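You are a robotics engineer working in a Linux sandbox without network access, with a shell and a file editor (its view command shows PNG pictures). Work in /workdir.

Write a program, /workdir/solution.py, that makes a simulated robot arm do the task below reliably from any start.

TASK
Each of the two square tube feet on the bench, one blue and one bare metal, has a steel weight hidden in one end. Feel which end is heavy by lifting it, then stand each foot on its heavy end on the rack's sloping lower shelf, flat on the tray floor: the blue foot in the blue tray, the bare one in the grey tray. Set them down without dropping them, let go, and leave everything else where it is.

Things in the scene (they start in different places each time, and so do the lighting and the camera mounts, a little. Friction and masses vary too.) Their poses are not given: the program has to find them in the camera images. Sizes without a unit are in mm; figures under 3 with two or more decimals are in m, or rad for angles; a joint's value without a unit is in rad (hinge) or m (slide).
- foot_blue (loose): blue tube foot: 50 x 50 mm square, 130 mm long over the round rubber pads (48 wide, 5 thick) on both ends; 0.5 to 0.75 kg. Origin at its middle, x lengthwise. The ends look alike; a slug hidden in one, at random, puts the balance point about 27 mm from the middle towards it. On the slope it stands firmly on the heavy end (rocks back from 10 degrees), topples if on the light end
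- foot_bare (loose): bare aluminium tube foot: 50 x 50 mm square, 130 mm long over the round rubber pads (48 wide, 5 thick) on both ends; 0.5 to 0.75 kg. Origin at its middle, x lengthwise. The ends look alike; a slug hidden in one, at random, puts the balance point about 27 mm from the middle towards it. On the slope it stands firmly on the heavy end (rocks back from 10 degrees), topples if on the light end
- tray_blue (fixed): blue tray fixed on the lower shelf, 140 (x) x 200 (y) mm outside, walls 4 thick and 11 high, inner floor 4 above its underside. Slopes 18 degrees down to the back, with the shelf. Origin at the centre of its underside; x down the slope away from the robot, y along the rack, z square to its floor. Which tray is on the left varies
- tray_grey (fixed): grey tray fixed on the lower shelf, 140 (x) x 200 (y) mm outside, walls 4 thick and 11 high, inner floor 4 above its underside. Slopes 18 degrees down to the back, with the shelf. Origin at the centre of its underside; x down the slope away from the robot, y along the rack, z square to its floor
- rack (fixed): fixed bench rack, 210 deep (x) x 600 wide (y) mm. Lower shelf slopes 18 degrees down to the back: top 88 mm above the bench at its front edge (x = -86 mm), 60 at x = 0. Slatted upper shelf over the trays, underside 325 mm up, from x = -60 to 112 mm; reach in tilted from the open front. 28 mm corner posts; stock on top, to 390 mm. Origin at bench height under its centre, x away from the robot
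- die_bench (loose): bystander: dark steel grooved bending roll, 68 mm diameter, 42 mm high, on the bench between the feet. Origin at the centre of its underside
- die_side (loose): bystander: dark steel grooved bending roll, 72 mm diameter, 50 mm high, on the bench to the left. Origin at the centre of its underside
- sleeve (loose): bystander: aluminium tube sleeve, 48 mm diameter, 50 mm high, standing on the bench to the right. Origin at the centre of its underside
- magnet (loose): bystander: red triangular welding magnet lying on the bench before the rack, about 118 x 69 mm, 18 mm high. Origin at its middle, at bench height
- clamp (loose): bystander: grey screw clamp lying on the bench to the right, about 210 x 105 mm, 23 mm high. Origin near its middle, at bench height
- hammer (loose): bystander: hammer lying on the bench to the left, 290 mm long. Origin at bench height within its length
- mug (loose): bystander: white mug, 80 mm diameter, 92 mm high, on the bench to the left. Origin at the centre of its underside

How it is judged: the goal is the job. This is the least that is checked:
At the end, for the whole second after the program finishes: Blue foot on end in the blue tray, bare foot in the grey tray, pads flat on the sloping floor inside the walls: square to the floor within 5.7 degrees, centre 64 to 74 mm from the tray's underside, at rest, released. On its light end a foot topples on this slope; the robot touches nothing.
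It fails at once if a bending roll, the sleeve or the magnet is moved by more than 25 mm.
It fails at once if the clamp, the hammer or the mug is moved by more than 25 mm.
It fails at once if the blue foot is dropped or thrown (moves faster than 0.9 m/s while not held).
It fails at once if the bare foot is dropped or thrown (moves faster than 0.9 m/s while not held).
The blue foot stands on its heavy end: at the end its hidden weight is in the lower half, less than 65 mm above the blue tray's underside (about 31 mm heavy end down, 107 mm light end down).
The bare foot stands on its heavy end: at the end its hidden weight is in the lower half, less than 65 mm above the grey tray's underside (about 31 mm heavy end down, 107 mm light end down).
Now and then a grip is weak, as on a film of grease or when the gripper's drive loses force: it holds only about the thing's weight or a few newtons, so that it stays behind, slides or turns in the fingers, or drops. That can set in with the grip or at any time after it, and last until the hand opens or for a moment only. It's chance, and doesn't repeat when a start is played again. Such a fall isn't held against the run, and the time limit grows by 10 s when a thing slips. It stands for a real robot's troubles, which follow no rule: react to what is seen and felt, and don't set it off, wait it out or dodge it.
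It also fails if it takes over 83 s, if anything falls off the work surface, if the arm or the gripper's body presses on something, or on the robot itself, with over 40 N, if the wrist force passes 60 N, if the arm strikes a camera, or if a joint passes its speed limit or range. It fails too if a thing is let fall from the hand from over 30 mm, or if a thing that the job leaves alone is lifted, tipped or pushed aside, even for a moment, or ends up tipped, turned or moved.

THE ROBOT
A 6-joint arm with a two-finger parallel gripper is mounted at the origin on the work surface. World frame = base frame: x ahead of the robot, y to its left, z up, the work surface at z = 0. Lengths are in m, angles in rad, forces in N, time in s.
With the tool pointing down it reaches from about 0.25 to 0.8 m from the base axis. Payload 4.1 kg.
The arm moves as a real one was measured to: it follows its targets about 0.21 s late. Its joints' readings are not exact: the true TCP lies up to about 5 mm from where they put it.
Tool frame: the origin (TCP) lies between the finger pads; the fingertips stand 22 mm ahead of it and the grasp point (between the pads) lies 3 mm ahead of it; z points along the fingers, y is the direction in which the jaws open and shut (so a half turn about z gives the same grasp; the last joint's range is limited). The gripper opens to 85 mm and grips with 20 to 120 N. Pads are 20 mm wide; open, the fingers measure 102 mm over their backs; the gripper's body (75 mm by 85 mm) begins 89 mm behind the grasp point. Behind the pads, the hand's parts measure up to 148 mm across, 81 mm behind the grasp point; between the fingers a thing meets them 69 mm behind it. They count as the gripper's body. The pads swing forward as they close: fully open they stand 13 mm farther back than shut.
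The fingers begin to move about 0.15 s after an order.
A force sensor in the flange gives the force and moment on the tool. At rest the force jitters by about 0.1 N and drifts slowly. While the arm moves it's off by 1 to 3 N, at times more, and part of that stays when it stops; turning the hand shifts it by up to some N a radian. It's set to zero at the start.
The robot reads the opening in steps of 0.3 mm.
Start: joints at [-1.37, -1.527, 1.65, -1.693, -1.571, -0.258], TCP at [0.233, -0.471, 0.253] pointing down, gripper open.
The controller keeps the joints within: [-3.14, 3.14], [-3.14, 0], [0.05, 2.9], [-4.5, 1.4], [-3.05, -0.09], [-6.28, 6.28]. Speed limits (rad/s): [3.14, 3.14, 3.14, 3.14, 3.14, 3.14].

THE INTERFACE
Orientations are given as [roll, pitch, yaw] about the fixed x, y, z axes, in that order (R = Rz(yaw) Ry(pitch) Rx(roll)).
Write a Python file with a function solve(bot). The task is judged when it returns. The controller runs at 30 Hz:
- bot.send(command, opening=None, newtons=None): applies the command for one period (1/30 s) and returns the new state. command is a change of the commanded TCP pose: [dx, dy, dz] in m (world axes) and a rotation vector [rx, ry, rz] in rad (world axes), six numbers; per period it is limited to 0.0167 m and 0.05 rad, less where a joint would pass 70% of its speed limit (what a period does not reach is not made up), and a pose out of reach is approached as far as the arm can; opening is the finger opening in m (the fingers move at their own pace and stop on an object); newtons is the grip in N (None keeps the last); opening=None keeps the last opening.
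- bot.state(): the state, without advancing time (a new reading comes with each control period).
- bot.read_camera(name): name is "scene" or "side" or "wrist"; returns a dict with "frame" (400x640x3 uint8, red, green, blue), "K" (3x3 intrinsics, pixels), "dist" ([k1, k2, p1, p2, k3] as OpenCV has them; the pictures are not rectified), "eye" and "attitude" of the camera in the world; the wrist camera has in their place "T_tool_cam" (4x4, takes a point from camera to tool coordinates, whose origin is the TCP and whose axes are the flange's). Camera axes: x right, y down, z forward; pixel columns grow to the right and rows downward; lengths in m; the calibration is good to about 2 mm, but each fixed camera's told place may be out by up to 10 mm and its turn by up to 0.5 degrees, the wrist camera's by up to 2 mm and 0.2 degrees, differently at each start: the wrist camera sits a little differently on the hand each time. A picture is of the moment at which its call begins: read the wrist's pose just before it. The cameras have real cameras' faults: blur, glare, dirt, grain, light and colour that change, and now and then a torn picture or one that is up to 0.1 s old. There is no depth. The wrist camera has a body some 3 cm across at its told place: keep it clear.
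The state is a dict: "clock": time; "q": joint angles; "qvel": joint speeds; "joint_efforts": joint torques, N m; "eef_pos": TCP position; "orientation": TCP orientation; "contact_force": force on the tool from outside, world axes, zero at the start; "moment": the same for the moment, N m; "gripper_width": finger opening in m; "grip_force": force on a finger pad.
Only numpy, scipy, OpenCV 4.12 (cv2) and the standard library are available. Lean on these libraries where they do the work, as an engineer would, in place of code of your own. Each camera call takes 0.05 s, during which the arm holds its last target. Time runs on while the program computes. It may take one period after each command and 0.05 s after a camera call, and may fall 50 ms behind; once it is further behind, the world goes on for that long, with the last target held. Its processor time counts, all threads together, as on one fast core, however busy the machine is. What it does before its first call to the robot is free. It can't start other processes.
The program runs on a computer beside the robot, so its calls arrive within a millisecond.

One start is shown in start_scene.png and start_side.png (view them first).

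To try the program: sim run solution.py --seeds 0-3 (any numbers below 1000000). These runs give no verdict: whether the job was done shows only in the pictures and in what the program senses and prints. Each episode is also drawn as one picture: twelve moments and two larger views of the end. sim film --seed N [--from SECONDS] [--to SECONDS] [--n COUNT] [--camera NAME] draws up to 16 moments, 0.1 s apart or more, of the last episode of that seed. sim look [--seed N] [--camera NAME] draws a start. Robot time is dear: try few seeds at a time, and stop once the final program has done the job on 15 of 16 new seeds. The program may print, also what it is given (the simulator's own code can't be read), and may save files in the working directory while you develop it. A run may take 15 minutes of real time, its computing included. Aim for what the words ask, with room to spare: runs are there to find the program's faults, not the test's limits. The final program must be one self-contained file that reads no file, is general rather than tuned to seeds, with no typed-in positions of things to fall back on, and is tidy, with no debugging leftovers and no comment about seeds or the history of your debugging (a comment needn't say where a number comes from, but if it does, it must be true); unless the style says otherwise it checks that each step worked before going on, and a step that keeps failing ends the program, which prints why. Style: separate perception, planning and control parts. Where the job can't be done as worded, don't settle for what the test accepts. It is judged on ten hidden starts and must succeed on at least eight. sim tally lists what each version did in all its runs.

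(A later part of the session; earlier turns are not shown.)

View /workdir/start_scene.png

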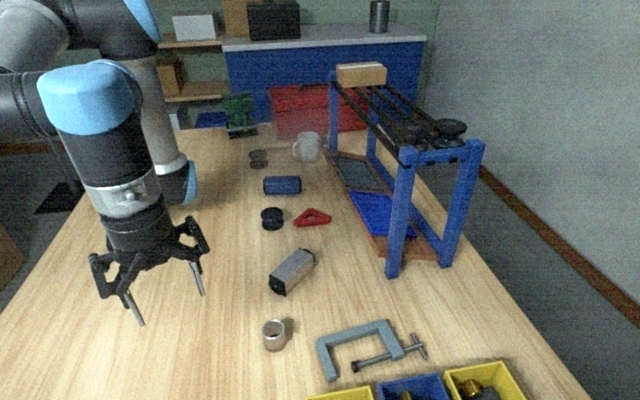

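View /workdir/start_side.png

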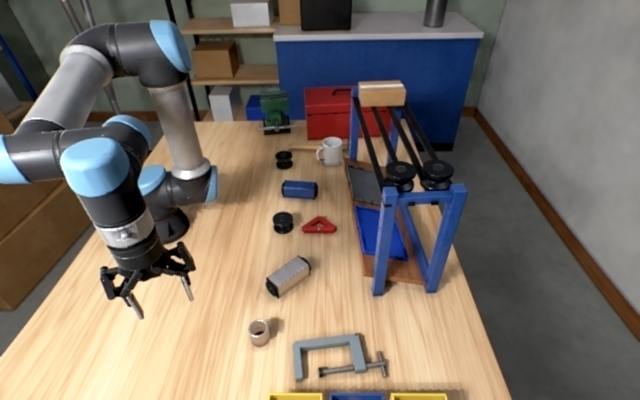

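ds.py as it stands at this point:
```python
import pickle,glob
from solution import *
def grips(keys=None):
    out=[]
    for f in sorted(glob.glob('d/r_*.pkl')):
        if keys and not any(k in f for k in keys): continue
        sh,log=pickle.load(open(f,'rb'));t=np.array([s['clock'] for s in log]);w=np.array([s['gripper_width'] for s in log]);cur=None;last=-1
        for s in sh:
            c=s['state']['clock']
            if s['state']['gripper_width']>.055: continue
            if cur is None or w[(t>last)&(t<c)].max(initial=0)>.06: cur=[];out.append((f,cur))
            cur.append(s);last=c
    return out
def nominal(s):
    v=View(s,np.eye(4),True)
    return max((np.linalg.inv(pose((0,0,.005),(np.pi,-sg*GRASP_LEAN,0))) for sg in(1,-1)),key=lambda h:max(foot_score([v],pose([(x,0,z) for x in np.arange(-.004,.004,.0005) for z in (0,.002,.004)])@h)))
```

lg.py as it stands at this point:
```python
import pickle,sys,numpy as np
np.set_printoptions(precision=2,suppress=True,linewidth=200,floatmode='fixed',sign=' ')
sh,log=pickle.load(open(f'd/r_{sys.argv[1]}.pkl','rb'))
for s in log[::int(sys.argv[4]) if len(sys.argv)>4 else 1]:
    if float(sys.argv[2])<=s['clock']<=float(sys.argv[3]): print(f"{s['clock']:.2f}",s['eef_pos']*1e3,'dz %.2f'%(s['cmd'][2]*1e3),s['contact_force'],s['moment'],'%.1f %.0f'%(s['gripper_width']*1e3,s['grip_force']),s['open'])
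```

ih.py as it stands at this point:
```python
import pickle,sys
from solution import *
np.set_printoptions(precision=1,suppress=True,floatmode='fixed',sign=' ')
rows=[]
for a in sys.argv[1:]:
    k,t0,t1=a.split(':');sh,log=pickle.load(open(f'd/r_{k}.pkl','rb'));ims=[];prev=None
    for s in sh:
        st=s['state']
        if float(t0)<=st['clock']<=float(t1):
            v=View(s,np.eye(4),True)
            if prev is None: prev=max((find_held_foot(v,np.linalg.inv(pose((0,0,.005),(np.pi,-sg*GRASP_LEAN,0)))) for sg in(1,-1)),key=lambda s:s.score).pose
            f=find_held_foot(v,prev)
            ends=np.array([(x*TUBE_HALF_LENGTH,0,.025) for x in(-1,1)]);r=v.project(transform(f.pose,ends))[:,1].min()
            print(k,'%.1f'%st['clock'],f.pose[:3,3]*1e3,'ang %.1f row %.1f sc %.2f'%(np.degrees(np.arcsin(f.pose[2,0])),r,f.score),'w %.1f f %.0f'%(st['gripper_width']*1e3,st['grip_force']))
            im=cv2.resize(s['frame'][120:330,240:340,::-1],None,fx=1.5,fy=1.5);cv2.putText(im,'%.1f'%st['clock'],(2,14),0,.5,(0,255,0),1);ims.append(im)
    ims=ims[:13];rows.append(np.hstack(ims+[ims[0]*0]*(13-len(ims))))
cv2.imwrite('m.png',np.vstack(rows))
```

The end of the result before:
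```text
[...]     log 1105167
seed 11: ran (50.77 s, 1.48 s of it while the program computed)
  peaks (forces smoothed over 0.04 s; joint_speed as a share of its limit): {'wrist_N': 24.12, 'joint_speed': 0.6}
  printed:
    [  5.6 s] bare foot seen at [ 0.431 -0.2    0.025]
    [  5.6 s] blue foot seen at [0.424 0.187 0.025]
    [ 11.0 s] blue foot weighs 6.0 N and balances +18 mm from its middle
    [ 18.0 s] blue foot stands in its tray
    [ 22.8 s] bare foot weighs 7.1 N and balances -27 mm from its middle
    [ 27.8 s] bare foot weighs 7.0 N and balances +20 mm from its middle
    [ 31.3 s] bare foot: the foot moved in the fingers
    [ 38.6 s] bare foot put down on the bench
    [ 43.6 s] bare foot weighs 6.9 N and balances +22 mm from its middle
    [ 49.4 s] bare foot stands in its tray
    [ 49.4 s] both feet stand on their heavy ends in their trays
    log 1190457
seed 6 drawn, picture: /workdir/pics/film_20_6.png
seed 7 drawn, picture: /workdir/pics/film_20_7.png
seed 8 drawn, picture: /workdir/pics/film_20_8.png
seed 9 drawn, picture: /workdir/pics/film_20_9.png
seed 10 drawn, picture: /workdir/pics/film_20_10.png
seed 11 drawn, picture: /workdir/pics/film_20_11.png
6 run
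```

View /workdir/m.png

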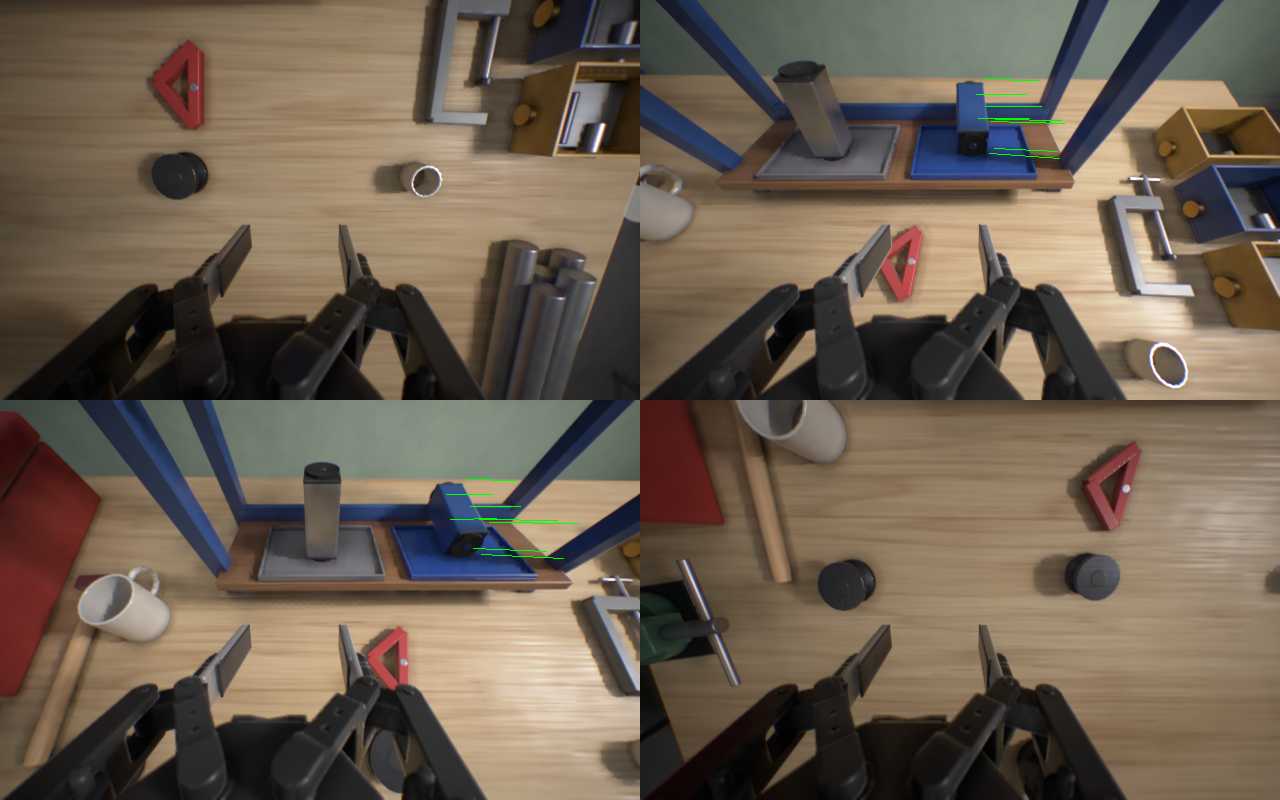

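```bash
cd /workdir; cat > ih.py <<'E'
from ds import *
import sys
rows=[]
for a in sys.argv[1:]:
    k,t0=a.split(':')
    g=min((g for f,g in grips([k])),key=lambda g:abs(g[0]['state']['clock']-float(t0)));h=nominal(g[0]);m=EndMark(View(g[0],np.eye(4),True),h);ims=[]
    for s in g:
        st=s['state'];v=View(s,np.eye(4),True);r=cv2.matchTemplate(m.edges(v)[m.window],m.template,cv2.TM_CCORR).max(1)/np.square(m.template).sum()
        print(k,'%.1f'%st['clock'],'shift %d peak %.2f at0 %.2f'%(r.argmax()-m.REACH,r.max(),r[m.REACH-1:m.REACH+2].max()),'w %.1f f %.0f'%(st['gripper_width']*1e3,st['grip_force']))
        im=cv2.resize(s['frame'][120:330,240:340,::-1],None,fx=1.5,fy=1.5);cv2.putText(im,'%.1f'%st['clock'],(2,14),0,.5,(0,255,0),1);ims.append(im)
    ims=ims[:13];rows.append(np.hstack(ims+[ims[0]*0]*(13-len(ims))))
cv2.imwrite('m.png',np.vstack(rows))
E
python3 ih.py 1146909:25.4 1079315:10 1079315:25 1190457:27
```

View /workdir/m.png

```text
1146909 25.4 shift 0 peak 1.00 at0 1.00 w 48.8 f 39
1146909 26.3 shift 0 peak 0.97 at0 0.97 w 48.5 f 42
1146909 26.9 shift 0 peak 0.96 at0 0.96 w 48.5 f 42
1146909 27.5 shift 0 peak 0.97 at0 0.97 w 48.5 f 42
1146909 28.1 shift 0 peak 0.88 at0 0.88 w 48.5 f 42
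1146909 28.8 shift 0 peak 0.66 at0 0.66 w 48.5 f 43
1146909 29.4 shift 0 peak 0.87 at0 0.87 w 48.5 f 43
1146909 31.1 shift 3 peak 0.57 at0 0.39 w 48.5 f 43
1146909 31.2 shift 3 peak 0.58 at0 0.36 w 48.5 f 43
1146909 31.2 shift 3 peak 0.56 at0 0.42 w 48.5 f 43
1146909 33.9 shift -8 peak 0.47 at0 -0.08 w 48.5 f 41
1146909 34.0 shift -8 peak 0.49 at0 -0.07 w 48.5 f 41
1146909 34.0 shift -7 peak 0.43 at0 -0.15 w 48.5 f 41
1146909 36.6 shift 6 peak 0.41 at0 0.12 w 48.5 f 40
1146909 36.7 shift 6 peak 0.42 at0 0.02 w 48.5 f 40
1146909 36.7 shift 6 peak 0.40 at0 0.03 w 48.5 f 40
1079315 10.0 shift 0 peak 1.00 at0 1.00 w 48.5 f 40
1079315 10.9 shift 0 peak 0.99 at0 0.99 w 48.5 f 42
1079315 11.5 shift 0 peak 1.01 at0 1.01 w 48.5 f 42
1079315 12.1 shift -1 peak 0.60 at0 0.60 w 48.5 f 42
1079315 12.8 shift -9 peak 0.18 at0 0.03 w 48.5 f 43
1079315 12.8 shift -9 peak 0.16 at0 0.03 w 48.5 f 43
1079315 13.3 shift -2 peak 0.34 at0 0.31 w 48.5 f 43
1079315 13.4 shift -2 peak 0.34 at0 0.32 w 48.5 f 43
1079315 13.4 shift -2 peak 0.34 at0 0.32 w 48.5 f 43
1079315 15.9 shift 0 peak 0.44 at0 0.44 w 48.5 f 42
1079315 19.9 shift 0 peak 0.42 at0 0.42 w 48.5 f 43
1079315 25.0 shift 0 peak 1.00 at0 1.00 w 48.5 f 40
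1079315 25.9 shift 2 peak 1.00 at0 0.98 w 48.5 f 42
1079315 26.5 shift -16 peak 0.46 at0 0.03 w 48.5 f 42
1079315 27.1 shift 16 peak 0.47 at0 0.05 w 48.5 f 42
1079315 27.8 shift -12 peak 1.46 at0 -0.14 w 48.5 f 43
1079315 28.4 shift 16 peak 1.15 at0 -0.13 w 48.5 f 43
1079315 29.9 shift -6 peak 1.76 at0 0.48 w 48.5 f 43
1079315 29.9 shift -6 peak 1.77 at0 0.46 w 48.5 f 43
1079315 30.0 shift -6 peak 1.78 at0 0.48 w 48.5 f 43
1079315 34.5 shift -4 peak 1.50 at0 0.94 w 48.5 f 43
1079315 34.5 shift -4 peak 1.55 at0 0.81 w 48.5 f 43
1079315 34.6 shift -4 peak 1.56 at0 0.82 w 48.5 f 43
1079315 38.5 shift -13 peak 1.36 at0 0.36 w 48.5 f 43
1190457 26.8 shift 0 peak 1.00 at0 1.00 w 48.8 f 38
1190457 27.8 shift 0 peak 0.95 at0 0.95 w 48.5 f 42
1190457 28.4 shift 0 peak 0.96 at0 0.96 w 48.5 f 42
1190457 29.0 shift -1 peak 0.58 at0 0.58 w 48.1 f 47
1190457 29.6 shift -1 peak 0.54 at0 0.54 w 48.1 f 47
1190457 30.2 shift 0 peak 0.52 at0 0.52 w 48.1 f 47
1190457 30.8 shift -4 peak 0.42 at0 0.37 w 48.1 f 47
1190457 30.9 shift -4 peak 0.41 at0 0.37 w 48.1 f 47
1190457 31.3 shift -4 peak 0.44 at0 0.37 w 48.1 f 47
1190457 31.4 shift -4 peak 0.44 at0 0.36 w 48.1 f 47
1190457 31.4 shift -4 peak 0.44 at0 0.36 w 48.1 f 47
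1190457 33.8 shift 1 peak 0.64 at0 0.64 w 48.1 f 47
1190457 37.7 shift 1 peak 0.63 at0 0.63 w 48.1 f 48
```

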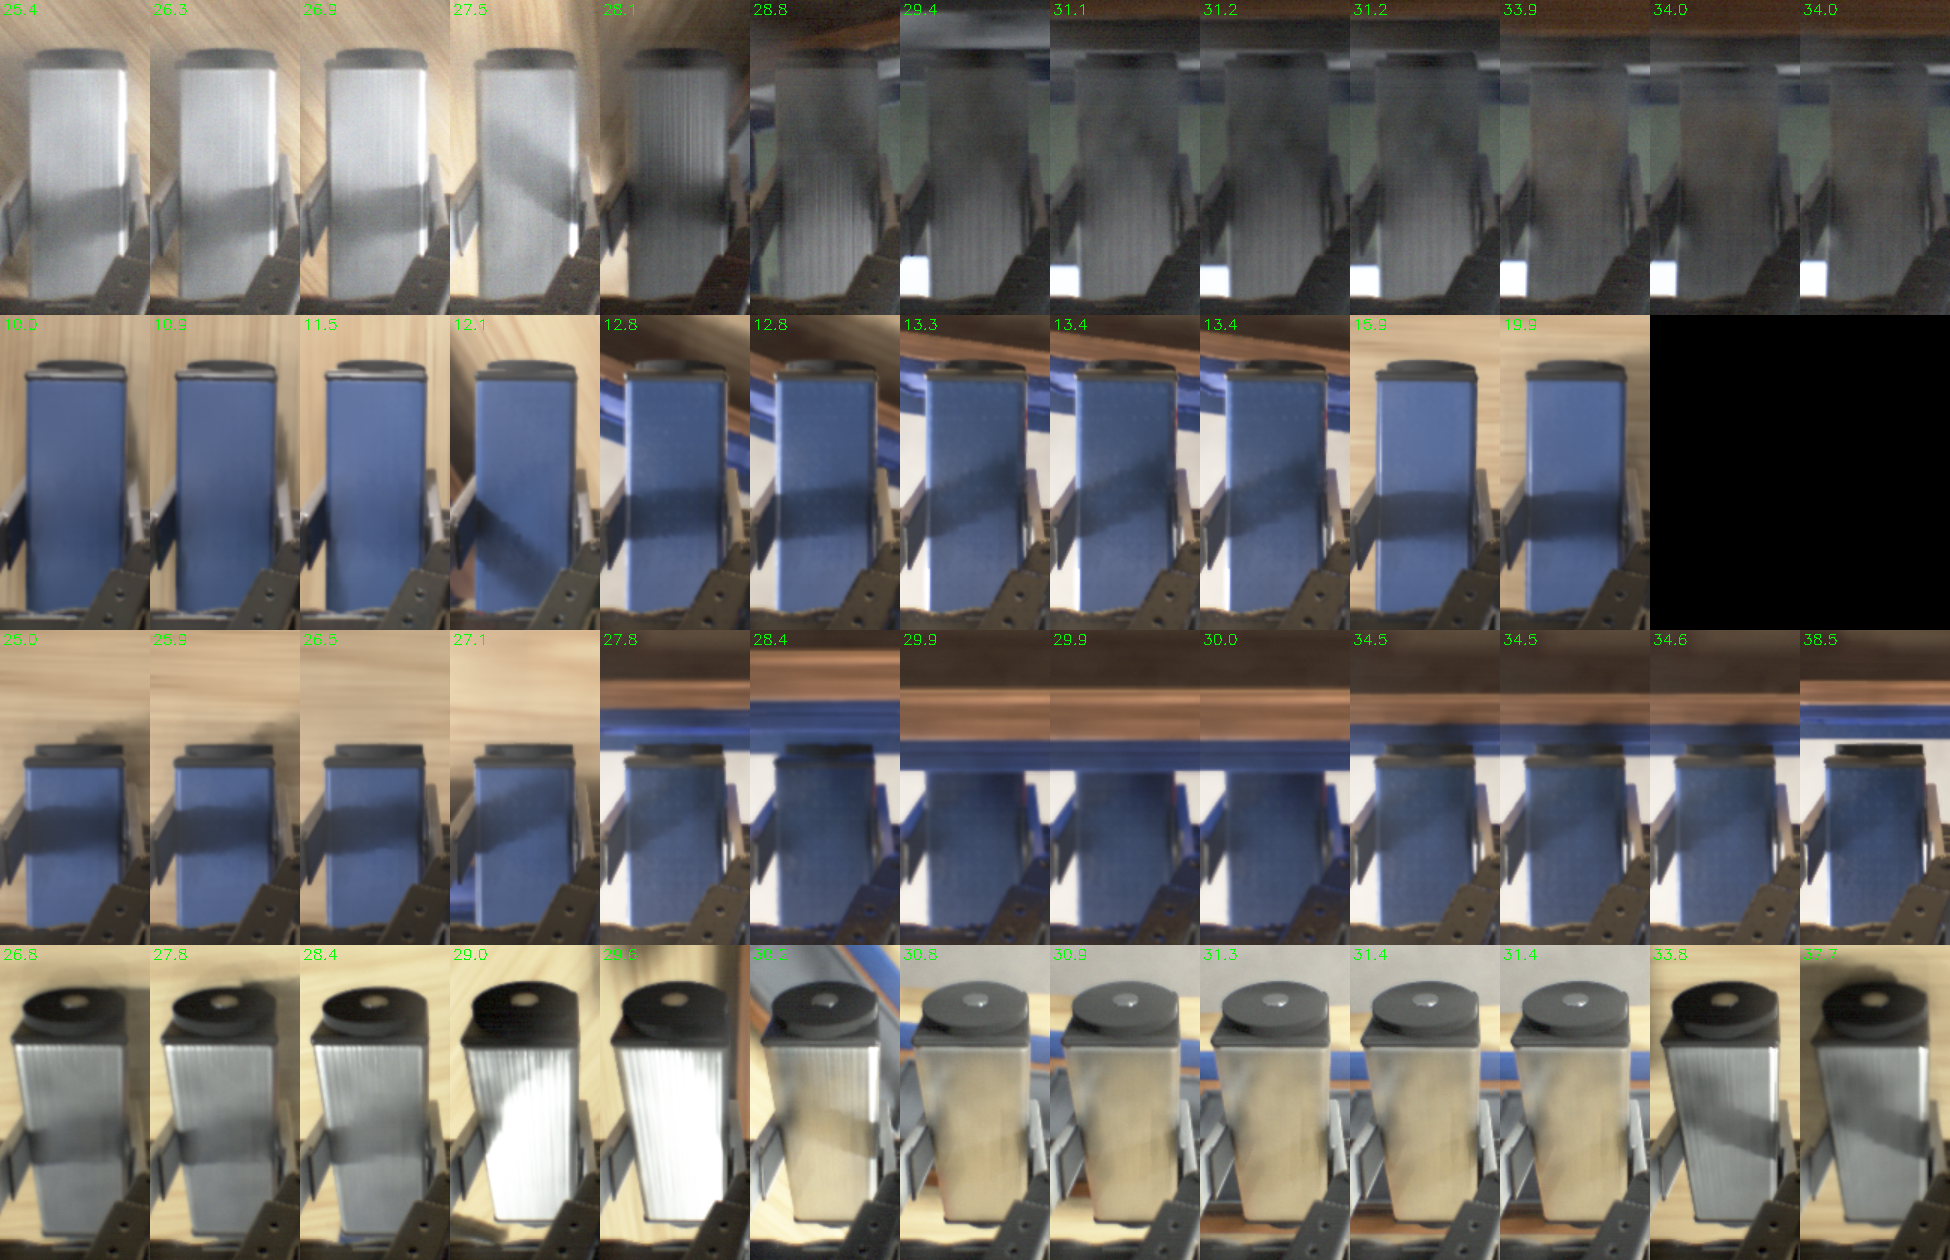

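```bash
cd /workdir; sed -i "s/'%.1f %.0f'/'%.1f %.1f'/" lg.py; python3 lg.py 1190457 28.2 29.3; echo; python3 lg.py 1123916 40.1 42.6 2; cat > gf.py <<'E'
import pickle,glob,numpy as np,sys
for f in sorted(glob.glob('d/r_*.pkl')):
    if sys.argv[1:] and not any(k in f for k in sys.argv[1:]): continue
    sh,log=pickle.load(open(f,'rb'))
    t=np.array([s['clock'] for s in log]);g=np.array([s['grip_force'] for s in log]);w=np.array([s['gripper_width'] for s in log]);o=np.array([s['open']==0 for s in log]);z=np.array([s['eef_pos'][2] for s in log])
    F=np.array([s['contact_force'] for s in log]);M=np.array([s['moment'] for s in log])
    m=o&(w<.055)&(z>.04);idx=np.where(m)[0]
    for seg in np.split(idx,np.where(np.diff(idx)>1)[0]+1):
        if len(seg)>60:
            s=seg[:-25];print(f[4:-4],'%.1f-%.1f'%(t[s[0]],t[s[-1]]),'grip %.1f..%.1f maxstep %.2f at %.1f'%(g[s].min(),g[s].max(),np.abs(np.diff(g[s])).max(),t[s][np.abs(np.diff(g[s])).argmax()]),'w %.1f..%.1f'%(w[s].min()*1e3,w[s].max()*1e3),'dF %.1f'%np.linalg.norm(np.diff(F[s],axis=0),axis=1).max(),'ddM %.2f'%np.linalg.norm(np.diff(M[s],2,axis=0),axis=1).max())
E
python3 gf.py
```

```text
28.21 [ 427.58 -196.65   67.93] dz 5.39 [-2.73  3.84 -7.41] [ 0.10  0.98 -0.05] 48.5 42.3 0.0
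28.24 [ 426.39 -196.55   74.92] dz 3.73 [-2.82  3.28 -7.04] [ 0.10  0.99 -0.04] 48.5 42.3 0.0
28.27 [ 425.35 -196.34   81.93] dz 2.37 [-2.82  4.04 -5.79] [ 0.07  0.99 -0.06] 48.5 42.3 0.0
28.31 [ 424.59 -195.99   88.61] dz 1.50 [-3.29  3.65 -5.09] [ 0.06  1.00 -0.05] 48.5 42.3 0.0
28.34 [ 424.20 -195.47   94.66] dz 1.11 [-2.68  3.64 -5.88] [ 0.08  1.01 -0.06] 48.5 42.3 0.0
28.38 [ 424.24 -194.77   99.92] dz 1.03 [-3.34  3.70 -6.25] [ 0.09  1.03 -0.07] 48.5 42.4 0.0
28.46 [ 425.97 -192.50  109.55] dz 1.03 [-2.49  4.65 -6.18] [ 0.16  0.98 -0.05] 48.5 42.4 0.0
28.49 [ 426.90 -191.62  112.16] dz 1.03 [-2.56  4.67 -6.37] [ 0.16  1.05 -0.06] 48.5 42.4 0.0
28.52 [ 427.97 -190.74  114.26] dz 1.03 [-2.94  4.46 -6.03] [ 0.18  1.13 -0.03] 48.5 42.4 0.0
28.56 [ 429.26 -189.85  116.03] dz 1.03 [-3.05  4.41 -7.01] [ 0.14  1.17 -0.05] 48.5 42.4 0.0
28.59 [ 430.79 -188.93  117.57] dz 1.03 [-3.23  3.93 -6.14] [ 0.15  1.19 -0.05] 48.5 42.4 0.0
28.62 [ 432.49 -187.92  118.90] dz 1.03 [-3.11  4.12 -7.50] [ 0.17  1.22 -0.02] 48.5 42.3 0.0
28.66 [ 434.42 -186.93  120.20] dz 1.03 [-2.74  4.44 -7.29] [ 0.17  1.24 -0.06] 48.5 42.4 0.0
28.69 [ 436.49 -185.88  121.42] dz 1.03 [-2.21  4.02 -6.86] [ 0.18  1.26 -0.05] 48.5 42.4 0.0
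28.73 [ 438.65 -184.80  122.56] dz 1.03 [-2.23  3.70 -6.98] [ 0.19  1.29 -0.03] 48.5 42.4 0.0
28.76 [ 441.04 -183.82  123.87] dz 1.03 [-2.35  3.57 -3.04] [-0.17  0.78 -0.15] 48.5 40.9 0.0
28.79 [ 443.09 -182.49  124.64] dz 1.03 [ -3.62   5.69 -10.31] [ 0.59  1.81  0.09] 48.1 47.0 0.0
28.82 [ 445.47 -181.34  125.69] dz 1.03 [-2.52  4.12 -7.04] [ 0.26  1.39 -0.03] 48.1 47.0 0.0
28.86 [ 447.93 -180.24  126.82] dz 1.03 [-1.54  3.74 -6.32] [ 0.19  1.38 -0.05] 48.1 47.1 0.0
28.89 [ 450.37 -179.10  127.89] dz 1.03 [-2.33  3.43 -6.03] [ 0.21  1.44 -0.05] 48.1 47.1 0.0
28.93 [ 452.80 -177.92  128.92] dz 1.03 [-1.03  4.10 -7.06] [ 0.23  1.48 -0.03] 48.1 47.1 0.0
28.96 [ 455.25 -176.75  129.96] dz 1.03 [-0.84  4.29 -7.00] [ 0.23  1.51 -0.03] 48.1 47.1 0.0
28.99 [ 457.72 -175.57  130.99] dz 1.03 [-1.10  4.53 -6.84] [ 0.24  1.56 -0.04] 48.1 47.1 0.0
29.07 [ 463.75 -172.66  133.49] dz 1.03 [-1.30  4.88 -6.81] [ 0.30  1.56 -0.01] 48.1 47.1 0.0
29.11 [ 465.78 -171.64  134.34] dz 1.03 [-1.31  4.94 -7.51] [ 0.28  1.64 -0.02] 48.1 47.1 0.0
29.14 [ 467.69 -170.70  135.15] dz 1.03 [-1.83  4.80 -7.35] [ 0.27  1.69 -0.02] 48.1 47.1 0.0
29.18 [ 469.65 -169.77  135.98] dz 1.03 [-1.64  4.46 -7.28] [ 0.27  1.72 -0.03] 48.1 47.1 0.0
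29.21 [ 471.69 -168.81  136.84] dz 1.03 [-1.55  4.66 -6.13] [ 0.27  1.75 -0.03] 48.1 47.1 0.0
29.24 [ 473.81 -167.82  137.72] dz 1.03 [-1.38  3.99 -6.66] [ 0.28  1.79 -0.02] 48.1 47.1 0.0
29.27 [ 476.00 -166.77  138.62] dz 1.03 [-1.28  4.77 -6.64] [ 0.27  1.80 -0.01] 48.1 47.1 0.0

40.12 [ 460.84 -261.26   30.08] dz 0.00 [ 5.64  5.06  0.32] [-0.10 -0.46  0.02] 75.1 0.0 0.0
40.19 [ 460.84 -261.25   30.04] dz 0.00 [ 5.75  5.07  0.14] [-0.09 -0.46  0.02] 75.1 0.0 0.0
40.26 [ 460.85 -261.26   30.03] dz 0.00 [ 5.90  5.37  0.10] [-0.10 -0.47  0.01] 69.0 0.0 0.0
40.33 [ 460.84 -261.25   30.01] dz 0.00 [ 5.89  5.00  0.11] [-0.11 -0.47  0.01] 59.1 0.0 0.0
40.39 [ 460.72 -261.44   30.04] dz 0.00 [-5.23 -2.67 27.72] [-0.73  3.66  0.44] 49.4 20.9 0.0
40.46 [ 460.72 -261.68   30.42] dz 0.00 [ 1.90  3.75  7.93] [-0.15  1.02  0.15] 48.5 41.2 0.0
40.52 [ 460.71 -261.68   30.42] dz 0.00 [ 2.15  3.85  7.97] [-0.17  0.99  0.15] 48.5 41.2 0.0
40.64 [ 460.83 -261.47   30.19] dz 0.24 [ 5.93  4.82 -0.80] [-0.36 -0.48  0.01] 49.4 14.3 0.0
40.71 [ 460.78 -261.39   30.09] dz 1.07 [ 5.33  4.21  0.19] [-0.39 -0.31  0.04] 49.8 4.0 0.0
40.77 [ 460.72 -261.32   30.38] dz 1.94 [ 5.26  4.48 -0.37] [-0.35 -0.27  0.06] 49.8 3.2 0.0
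40.84 [ 460.69 -261.30   31.50] dz 1.79 [ 5.05  4.15 -0.52] [-0.36 -0.26  0.05] 49.8 3.1 0.0
40.91 [ 460.70 -261.31   33.60] dz 0.83 [ 5.61  4.16 -0.89] [-0.35 -0.25  0.04] 49.8 2.9 0.0
40.98 [ 460.74 -261.35   36.17] dz 0.14 [ 5.38  4.50 -0.18] [-0.35 -0.23  0.05] 49.8 2.8 0.0
41.04 [ 460.79 -261.39   38.40] dz 0.00 [ 4.96  4.35 -0.29] [-0.35 -0.22  0.07] 49.8 2.6 0.0
41.11 [ 460.80 -261.40   39.93] dz 0.00 [ 4.83  4.33 -0.50] [-0.36 -0.22  0.07] 49.8 2.5 0.0
41.17 [ 460.79 -261.40   40.85] dz 0.00 [ 4.82  4.33 -0.55] [-0.35 -0.22  0.05] 49.8 2.5 0.0
41.24 [ 460.77 -261.38   41.36] dz 0.00 [ 5.27  3.88 -0.22] [-0.37 -0.24  0.05] 49.8 2.9 0.0
41.31 [ 460.76 -261.37   41.65] dz 0.00 [ 5.10  4.16 -0.43] [-0.36 -0.24  0.04] 49.8 3.1 0.0
41.38 [ 460.76 -261.36   41.80] dz 0.00 [ 5.09  4.09 -0.59] [-0.37 -0.26  0.05] 49.8 3.1 0.0
41.44 [ 460.77 -261.37   41.89] dz 0.00 [ 5.16  3.98 -0.82] [-0.37 -0.26  0.04] 49.8 3.1 0.0
41.51 [ 460.76 -261.36   41.94] dz -0.37 [ 5.25  4.12 -0.74] [-0.37 -0.25  0.05] 49.8 3.1 0.0
41.58 [ 460.76 -261.36   41.93] dz -0.37 [ 5.18  3.98 -0.02] [-0.33 -0.20  0.06] 49.8 3.1 0.0
41.64 [ 460.78 -261.38   41.72] dz -0.37 [ 5.10  4.17 -0.01] [-0.34 -0.23  0.05] 49.8 3.2 0.0
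41.71 [ 460.78 -261.38   41.31] dz -0.37 [ 5.04  4.03 -0.29] [-0.35 -0.21  0.05] 49.8 3.2 0.0
41.77 [ 460.77 -261.39   40.75] dz -0.37 [ 5.25  3.87  0.28] [-0.34 -0.22  0.04] 49.8 3.2 0.0
41.84 [ 460.77 -261.38   40.12] dz -0.37 [ 5.60  4.11  0.13] [-0.35 -0.23  0.05] 49.8 3.3 0.0
41.91 [ 460.77 -261.38   39.44] dz -0.37 [ 5.15  3.71  0.66] [-0.35 -0.22  0.04] 49.8 3.3 0.0
41.98 [ 460.77 -261.38   38.73] dz -0.37 [ 5.08  4.32  0.72] [-0.34 -0.22  0.04] 49.8 3.4 0.0
42.04 [ 460.77 -261.38   38.01] dz -0.37 [ 4.81  3.97  0.53] [-0.35 -0.21  0.05] 49.8 3.4 0.0
42.11 [ 460.76 -261.38   37.29] dz -0.37 [ 4.93  4.20  0.56] [-0.33 -0.22  0.05] 49.8 3.5 0.0
42.17 [ 460.77 -261.37   36.56] dz -0.37 [ 5.06  4.10  0.70] [-0.36 -0.22  0.05] 49.8 3.6 0.0
42.24 [ 460.76 -261.38   35.83] dz -0.37 [ 5.34  3.91  0.81] [-0.34 -0.24  0.04] 49.8 3.6 0.0
42.31 [ 460.76 -261.38   35.10] dz -0.37 [ 5.28  4.22  0.93] [-0.34 -0.24  0.06] 49.8 3.2 0.0
42.38 [ 460.77 -261.38   34.36] dz -0.37 [ 4.93  4.08  0.70] [-0.34 -0.23  0.05] 49.8 3.1 0.0
42.44 [ 460.77 -261.38   33.63] dz -0.37 [ 5.14  4.12  0.43] [-0.34 -0.24  0.05] 49.8 3.1 0.0
42.51 [ 460.77 -261.37   32.89] dz -0.37 [ 5.36  4.09  0.60] [-0.35 -0.23  0.06] 49.8 3.1 0.0
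42.58 [ 460.77 -261.37   32.17] dz -0.37 [ 5.27  4.34  0.48] [-0.32 -0.23  0.05] 49.8 3.1 0.0
1065415 15.2-18.8 grip 42.3..42.8 maxstep 0.13 at 16.7 w 48.5..48.5 dF 2.1 ddM 0.33
1065415 31.1-34.9 grip 42.1..42.5 maxstep 0.06 at 32.6 w 48.5..48.5 dF 1.9 ddM 0.30
1079315 10.6-18.1 grip 42.2..42.7 maxstep 0.04 at 11.4 w 48.5..48.5 dF 2.2 ddM 0.32
1079315 25.6-41.2 grip 42.3..43.2 maxstep 0.29 at 30.5 w 48.5..48.5 dF 3.1 ddM 0.64
1079315 58.2-62.6 grip 42.2..42.6 maxstep 0.04 at 60.0 w 48.5..48.5 dF 2.3 ddM 0.27
1086820 15.1-19.2 grip 42.1..42.5 maxstep 0.06 at 16.7 w 48.5..48.5 dF 3.2 ddM 0.64
1086820 31.4-35.0 grip 42.2..42.6 maxstep 0.09 at 33.0 w 48.5..48.5 dF 3.4 ddM 0.66
1105167 10.4-14.4 grip 42.3..42.8 maxstep 0.05 at 12.1 w 48.5..48.5 dF 2.9 ddM 0.53
1105167 22.4-26.0 grip 42.2..42.6 maxstep 0.10 at 24.0 w 48.5..48.5 dF 3.5 ddM 0.60
1123916 15.4-19.9 grip 42.1..42.5 maxstep 0.06 at 17.1 w 48.5..48.5 dF 3.9 ddM 0.62
1123916 27.3-34.2 grip 42.2..42.4 maxstep 0.03 at 30.4 w 48.5..48.5 dF 3.4 ddM 0.63
1123916 47.0-53.6 grip 42.1..42.4 maxstep 0.05 at 49.0 w 48.5..48.5 dF 3.8 ddM 0.61
1123916 60.5-64.4 grip 42.2..42.5 maxstep 0.03 at 61.0 w 48.5..48.5 dF 4.4 ddM 0.64
1146909 15.2-18.8 grip 42.1..43.0 maxstep 0.51 at 16.7 w 48.5..48.5 dF 2.7 ddM 0.38
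1146909 26.0-35.8 grip 39.5..43.0 maxstep 0.22 at 31.9 w 48.5..48.5 dF 3.4 ddM 1.22
1146909 53.9-55.4 grip 2.6..41.8 maxstep 39.18 at 53.9 w 50.4..54.2 dF 6.7 ddM 1.00
1146909 59.9-61.3 grip 2.1..42.7 maxstep 40.55 at 59.9 w 50.1..54.2 dF 7.5 ddM 1.63
1146909 68.1-72.4 grip 2.5..41.5 maxstep 39.02 at 68.1 w 50.4..54.2 dF 6.9 ddM 1.40
1146909 80.8-82.1 grip 42.2..42.3 maxstep 0.03 at 81.3 w 48.5..48.5 dF 1.6 ddM 0.18
1190457 10.7-14.7 grip 42.1..42.5 maxstep 0.04 at 13.4 w 48.5..48.5 dF 1.8 ddM 0.19
1190457 27.5-36.1 grip 40.9..47.3 maxstep 6.10 at 28.8 w 48.1..48.5 dF 7.7 ddM 1.93
1190457 43.4-46.5 grip 42.3..42.7 maxstep 0.04 at 45.3 w 48.5..48.5 dF 1.9 ddM 0.27
712461 15.7-19.2 grip 42.2..42.5 maxstep 0.05 at 17.4 w 48.5..48.5 dF 2.9 ddM 0.73
712461 31.2-34.9 grip 42.2..42.6 maxstep 0.04 at 33.4 w 48.5..48.5 dF 3.2 ddM 0.71
733013 10.1-15.3 grip 103.4..103.7 maxstep 0.06 at 11.9 w 46.2..46.2 dF 2.2 ddM 0.56
733013 27.0-33.2 grip 103.3..103.6 maxstep 0.12 at 29.6 w 46.2..46.2 dF 2.1 ddM 0.17
874368 15.4-18.7 grip 42.1..42.9 maxstep 0.26 at 16.9 w 48.5..48.5 dF 2.3 ddM 0.43
874368 26.1-36.8 grip 41.1..42.9 maxstep 0.39 at 36.1 w 48.5..48.5 dF 4.7 ddM 2.12
932240 9.9-14.6 grip 42.2..42.7 maxstep 0.06 at 12.2 w 48.5..48.5 dF 2.5 ddM 0.32
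932240 27.1-32.9 grip 42.1..42.6 maxstep 0.05 at 30.2 w 48.5..48.5 dF 2.2 ddM 0.27
```

```bash
cd /workdir; python3 lg.py 1146909 52.2 56 2; python3 - <<'E'
import pickle,numpy as np,cv2
sh,log=pickle.load(open('d/r_1146909.pkl','rb'))
S=[s for s in sh if 38<s['state']['clock']<70 or 21<s['state']['clock']<22][:12];ims=[]
for s in S:
    i=s['frame'][...,::-1].copy();cv2.putText(i,'%.1f'%s['state']['clock'],(5,20),0,.7,(0,255,0),2);ims.append(i)
cv2.imwrite('m.png',np.vstack([np.hstack(ims[i:i+3]) for i in range(0,len(ims),3)]))
E
```

View /workdir/m.png

```text
52.23 [ 641.90 -138.54  134.88] dz -0.20 [-1.55 -0.99 -2.17] [ 0.18  1.57 -0.07] 75.1 0.0 0.075
52.29 [ 642.01 -138.56  134.84] dz -0.91 [-1.69 -0.64 -2.11] [ 0.18  1.56 -0.05] 75.1 0.0 0.075
52.36 [ 642.63 -138.65  134.54] dz -1.78 [-2.32 -0.92 -2.00] [ 0.16  1.57 -0.07] 75.1 0.0 0.075
52.42 [ 644.61 -138.91  133.50] dz -2.24 [-2.27 -0.54 -1.66] [ 0.16  1.58 -0.07] 75.1 0.0 0.075
52.49 [ 648.56 -139.40  131.60] dz -2.29 [-2.12 -1.09 -2.33] [ 0.17  1.57 -0.06] 75.1 0.0 0.075
52.56 [ 654.34 -140.11  128.71] dz -2.29 [-2.33 -0.94 -1.56] [ 0.16  1.59 -0.07] 75.1 0.0 0.075
52.62 [ 661.39 -140.94  125.11] dz -2.29 [-2.09 -1.11 -1.12] [ 0.17  1.58 -0.08] 75.1 0.0 0.075
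52.69 [ 669.23 -141.84  121.06] dz -2.29 [-2.37 -0.40 -1.43] [ 0.16  1.57 -0.08] 75.1 0.0 0.075
52.76 [ 677.52 -142.77  116.80] dz -2.29 [-1.47 -1.11 -2.20] [ 0.17  1.60 -0.08] 75.1 0.0 0.075
52.83 [ 686.06 -143.71  112.39] dz -2.29 [-2.12 -1.53 -0.30] [ 0.13  1.56 -0.07] 75.1 0.0 0.075
52.89 [ 694.74 -144.66  107.89] dz -2.14 [-1.99 -0.45 -1.53] [ 0.15  1.57 -0.08] 75.1 0.0 0.075
52.96 [ 703.45 -145.60  103.38] dz -1.51 [-1.61 -0.81 -1.78] [ 0.15  1.57 -0.08] 75.1 0.0 0.075
53.02 [ 711.76 -146.48   99.04] dz -0.64 [-1.26 -0.87 -2.12] [ 0.13  1.59 -0.08] 75.1 0.0 0.075
53.09 [ 718.86 -147.20   95.28] dz -0.10 [-1.22 -1.26 -2.32] [ 0.14  1.58 -0.09] 75.1 0.0 0.075
53.16 [ 724.08 -147.67   92.46] dz 0.00 [-0.84 -1.06 -2.94] [ 0.15  1.58 -0.07] 75.1 0.0 0.075
53.23 [ 727.43 -147.97   90.75] dz 0.00 [-0.93 -1.33 -2.07] [ 0.13  1.55 -0.07] 75.1 0.0 0.075
53.29 [ 729.41 -148.13   89.63] dz 0.00 [-1.73 -1.14 -1.60] [ 0.13  1.57 -0.08] 75.1 0.0 0.075
53.36 [ 730.53 -148.22   89.03] dz 0.00 [-1.48 -0.97 -1.57] [ 0.12  1.56 -0.08] 75.1 0.0 0.075
53.42 [ 731.16 -148.29   88.74] dz 0.00 [-1.69 -0.83 -1.58] [ 0.13  1.57 -0.07] 75.1 0.0 0.075
53.49 [ 731.50 -148.32   88.55] dz 0.00 [-1.57 -0.61 -1.63] [ 0.11  1.57 -0.06] 75.1 0.0 0.075
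53.56 [ 731.69 -148.34   88.46] dz 0.00 [-1.72 -0.79 -1.37] [ 0.11  1.57 -0.06] 75.1 0.0 0.075
53.62 [ 731.79 -148.35   88.41] dz 0.00 [-1.69 -0.84 -1.01] [ 0.12  1.56 -0.06] 75.1 0.0 0.075
53.69 [ 731.85 -148.35   88.39] dz 0.00 [-1.78 -0.96 -1.12] [ 0.10  1.55 -0.07] 75.1 0.0 0.0
53.76 [ 731.88 -148.35   88.38] dz 0.00 [-1.85 -0.75 -1.04] [ 0.11  1.56 -0.06] 75.1 0.0 0.0
53.83 [ 731.89 -148.35   88.37] dz 0.00 [-1.60 -0.94 -1.34] [ 0.12  1.55 -0.06] 69.0 0.0 0.0
53.89 [ 731.91 -148.22   88.36] dz 0.00 [-2.58  5.90 -1.60] [ 1.04  1.69  1.53] 59.1 2.7 0.0
53.96 [ 731.97 -148.14   88.57] dz 0.00 [ 2.97 -0.26 -1.72] [ 0.32  0.95  0.24] 50.4 41.8 0.0
54.02 [ 732.02 -148.19   88.57] dz 0.00 [ 2.05  0.02 -1.71] [ 0.32  0.94  0.15] 50.4 40.9 0.0
54.14 [ 732.03 -148.19   88.57] dz 0.05 [ 1.95  0.05 -1.52] [ 0.32  0.94  0.15] 50.4 40.9 0.0
54.21 [ 732.03 -148.19   88.57] dz 0.58 [ 1.86 -0.02 -1.64] [ 0.32  0.97  0.14] 50.4 40.9 0.0
54.27 [ 732.02 -148.19   88.63] dz 1.57 [ 2.72 -0.08 -2.87] [ 0.32  1.18  0.13] 50.4 40.9 0.0
54.34 [ 731.90 -148.21   88.93] dz 2.02 [ 0.15 -0.39 -6.08] [ 0.28  2.28  0.06] 50.4 41.0 0.0
54.41 [ 731.72 -148.22   90.00] dz 1.33 [-1.36 -0.73 -8.20] [ 0.29  3.12  0.01] 50.4 41.4 0.0
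54.48 [ 731.63 -148.28   92.10] dz 0.41 [-1.68 -1.13 -8.18] [ 0.25  3.23 -0.07] 50.4 41.2 0.0
54.54 [ 731.65 -148.29   94.60] dz 0.03 [-1.76 -1.12 -8.36] [ 0.26  3.18 -0.08] 50.4 41.2 0.0
54.61 [ 731.67 -148.30   96.54] dz 0.00 [-1.83 -1.02 -8.47] [ 0.26  3.15 -0.08] 50.4 41.2 0.0
54.67 [ 731.66 -148.30   97.73] dz 0.00 [-2.02 -1.15 -8.08] [ 0.25  3.18 -0.07] 50.4 41.2 0.0
54.74 [ 731.65 -148.29   98.41] dz 0.00 [-1.48 -1.21 -8.18] [ 0.26  3.18 -0.05] 50.4 41.2 0.0
54.81 [ 731.64 -148.29   98.78] dz 0.00 [-1.62 -1.37 -8.28] [ 0.24  3.19 -0.08] 50.4 41.2 0.0
54.88 [ 731.64 -148.29   98.99] dz 0.00 [-1.57 -1.29 -8.24] [ 0.24  3.20 -0.08] 50.4 41.2 0.0
54.94 [ 731.64 -148.29   99.10] dz 0.00 [-1.60 -1.40 -8.22] [ 0.23  3.20 -0.07] 50.4 41.2 0.0
55.11 [ 731.63 -148.29   99.18] dz 0.00 [-1.75 -1.29 -8.42] [ 0.24  3.21 -0.07] 50.4 41.2 0.0
55.17 [ 731.63 -148.29   99.19] dz -0.37 [-1.58 -1.48 -8.17] [ 0.24  3.20 -0.07] 50.4 41.2 0.0
55.24 [ 731.64 -148.29   99.08] dz -0.37 [-1.43 -1.50 -8.21] [ 0.23  3.18 -0.07] 50.4 41.2 0.0
55.31 [ 731.64 -148.29   98.75] dz -0.37 [-1.39 -1.25 -8.22] [ 0.23  3.20 -0.06] 50.4 41.2 0.0
55.38 [ 731.64 -148.29   98.24] dz -0.37 [-1.64 -1.25 -7.99] [ 0.24  3.20 -0.08] 50.4 41.2 0.0
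55.44 [ 731.63 -148.29   97.64] dz -0.37 [-1.64 -1.25 -8.23] [ 0.23  3.21 -0.06] 50.4 41.2 0.0
55.51 [ 731.63 -148.28   96.97] dz -0.37 [-1.64 -0.99 -8.53] [ 0.24  3.21 -0.07] 50.4 41.2 0.0
55.58 [ 731.63 -148.29   96.28] dz -0.37 [-1.80 -1.52 -8.52] [ 0.22  3.21 -0.08] 50.4 41.2 0.0
55.64 [ 731.63 -148.28   95.56] dz -0.37 [-1.74 -1.12 -8.32] [ 0.24  3.21 -0.06] 50.4 41.2 0.0
55.71 [ 731.63 -148.29   94.84] dz -0.37 [-1.68 -0.88 -8.15] [ 0.24  3.21 -0.07] 50.4 41.2 0.0
55.77 [ 731.63 -148.28   94.11] dz -0.37 [-1.67 -0.99 -8.09] [ 0.24  3.21 -0.08] 50.4 41.2 0.0
55.84 [ 731.63 -148.29   93.38] dz -0.37 [-1.85 -0.84 -8.07] [ 0.23  3.22 -0.08] 50.4 41.2 0.0
55.91 [ 731.63 -148.28   92.65] dz -0.37 [-2.05 -1.01 -7.75] [ 0.24  3.22 -0.07] 50.4 41.2 0.0
55.98 [ 731.63 -148.29   91.92] dz -0.37 [-2.07 -0.81 -7.50] [ 0.22  3.20 -0.08] 50.4 41.2 0.0
```

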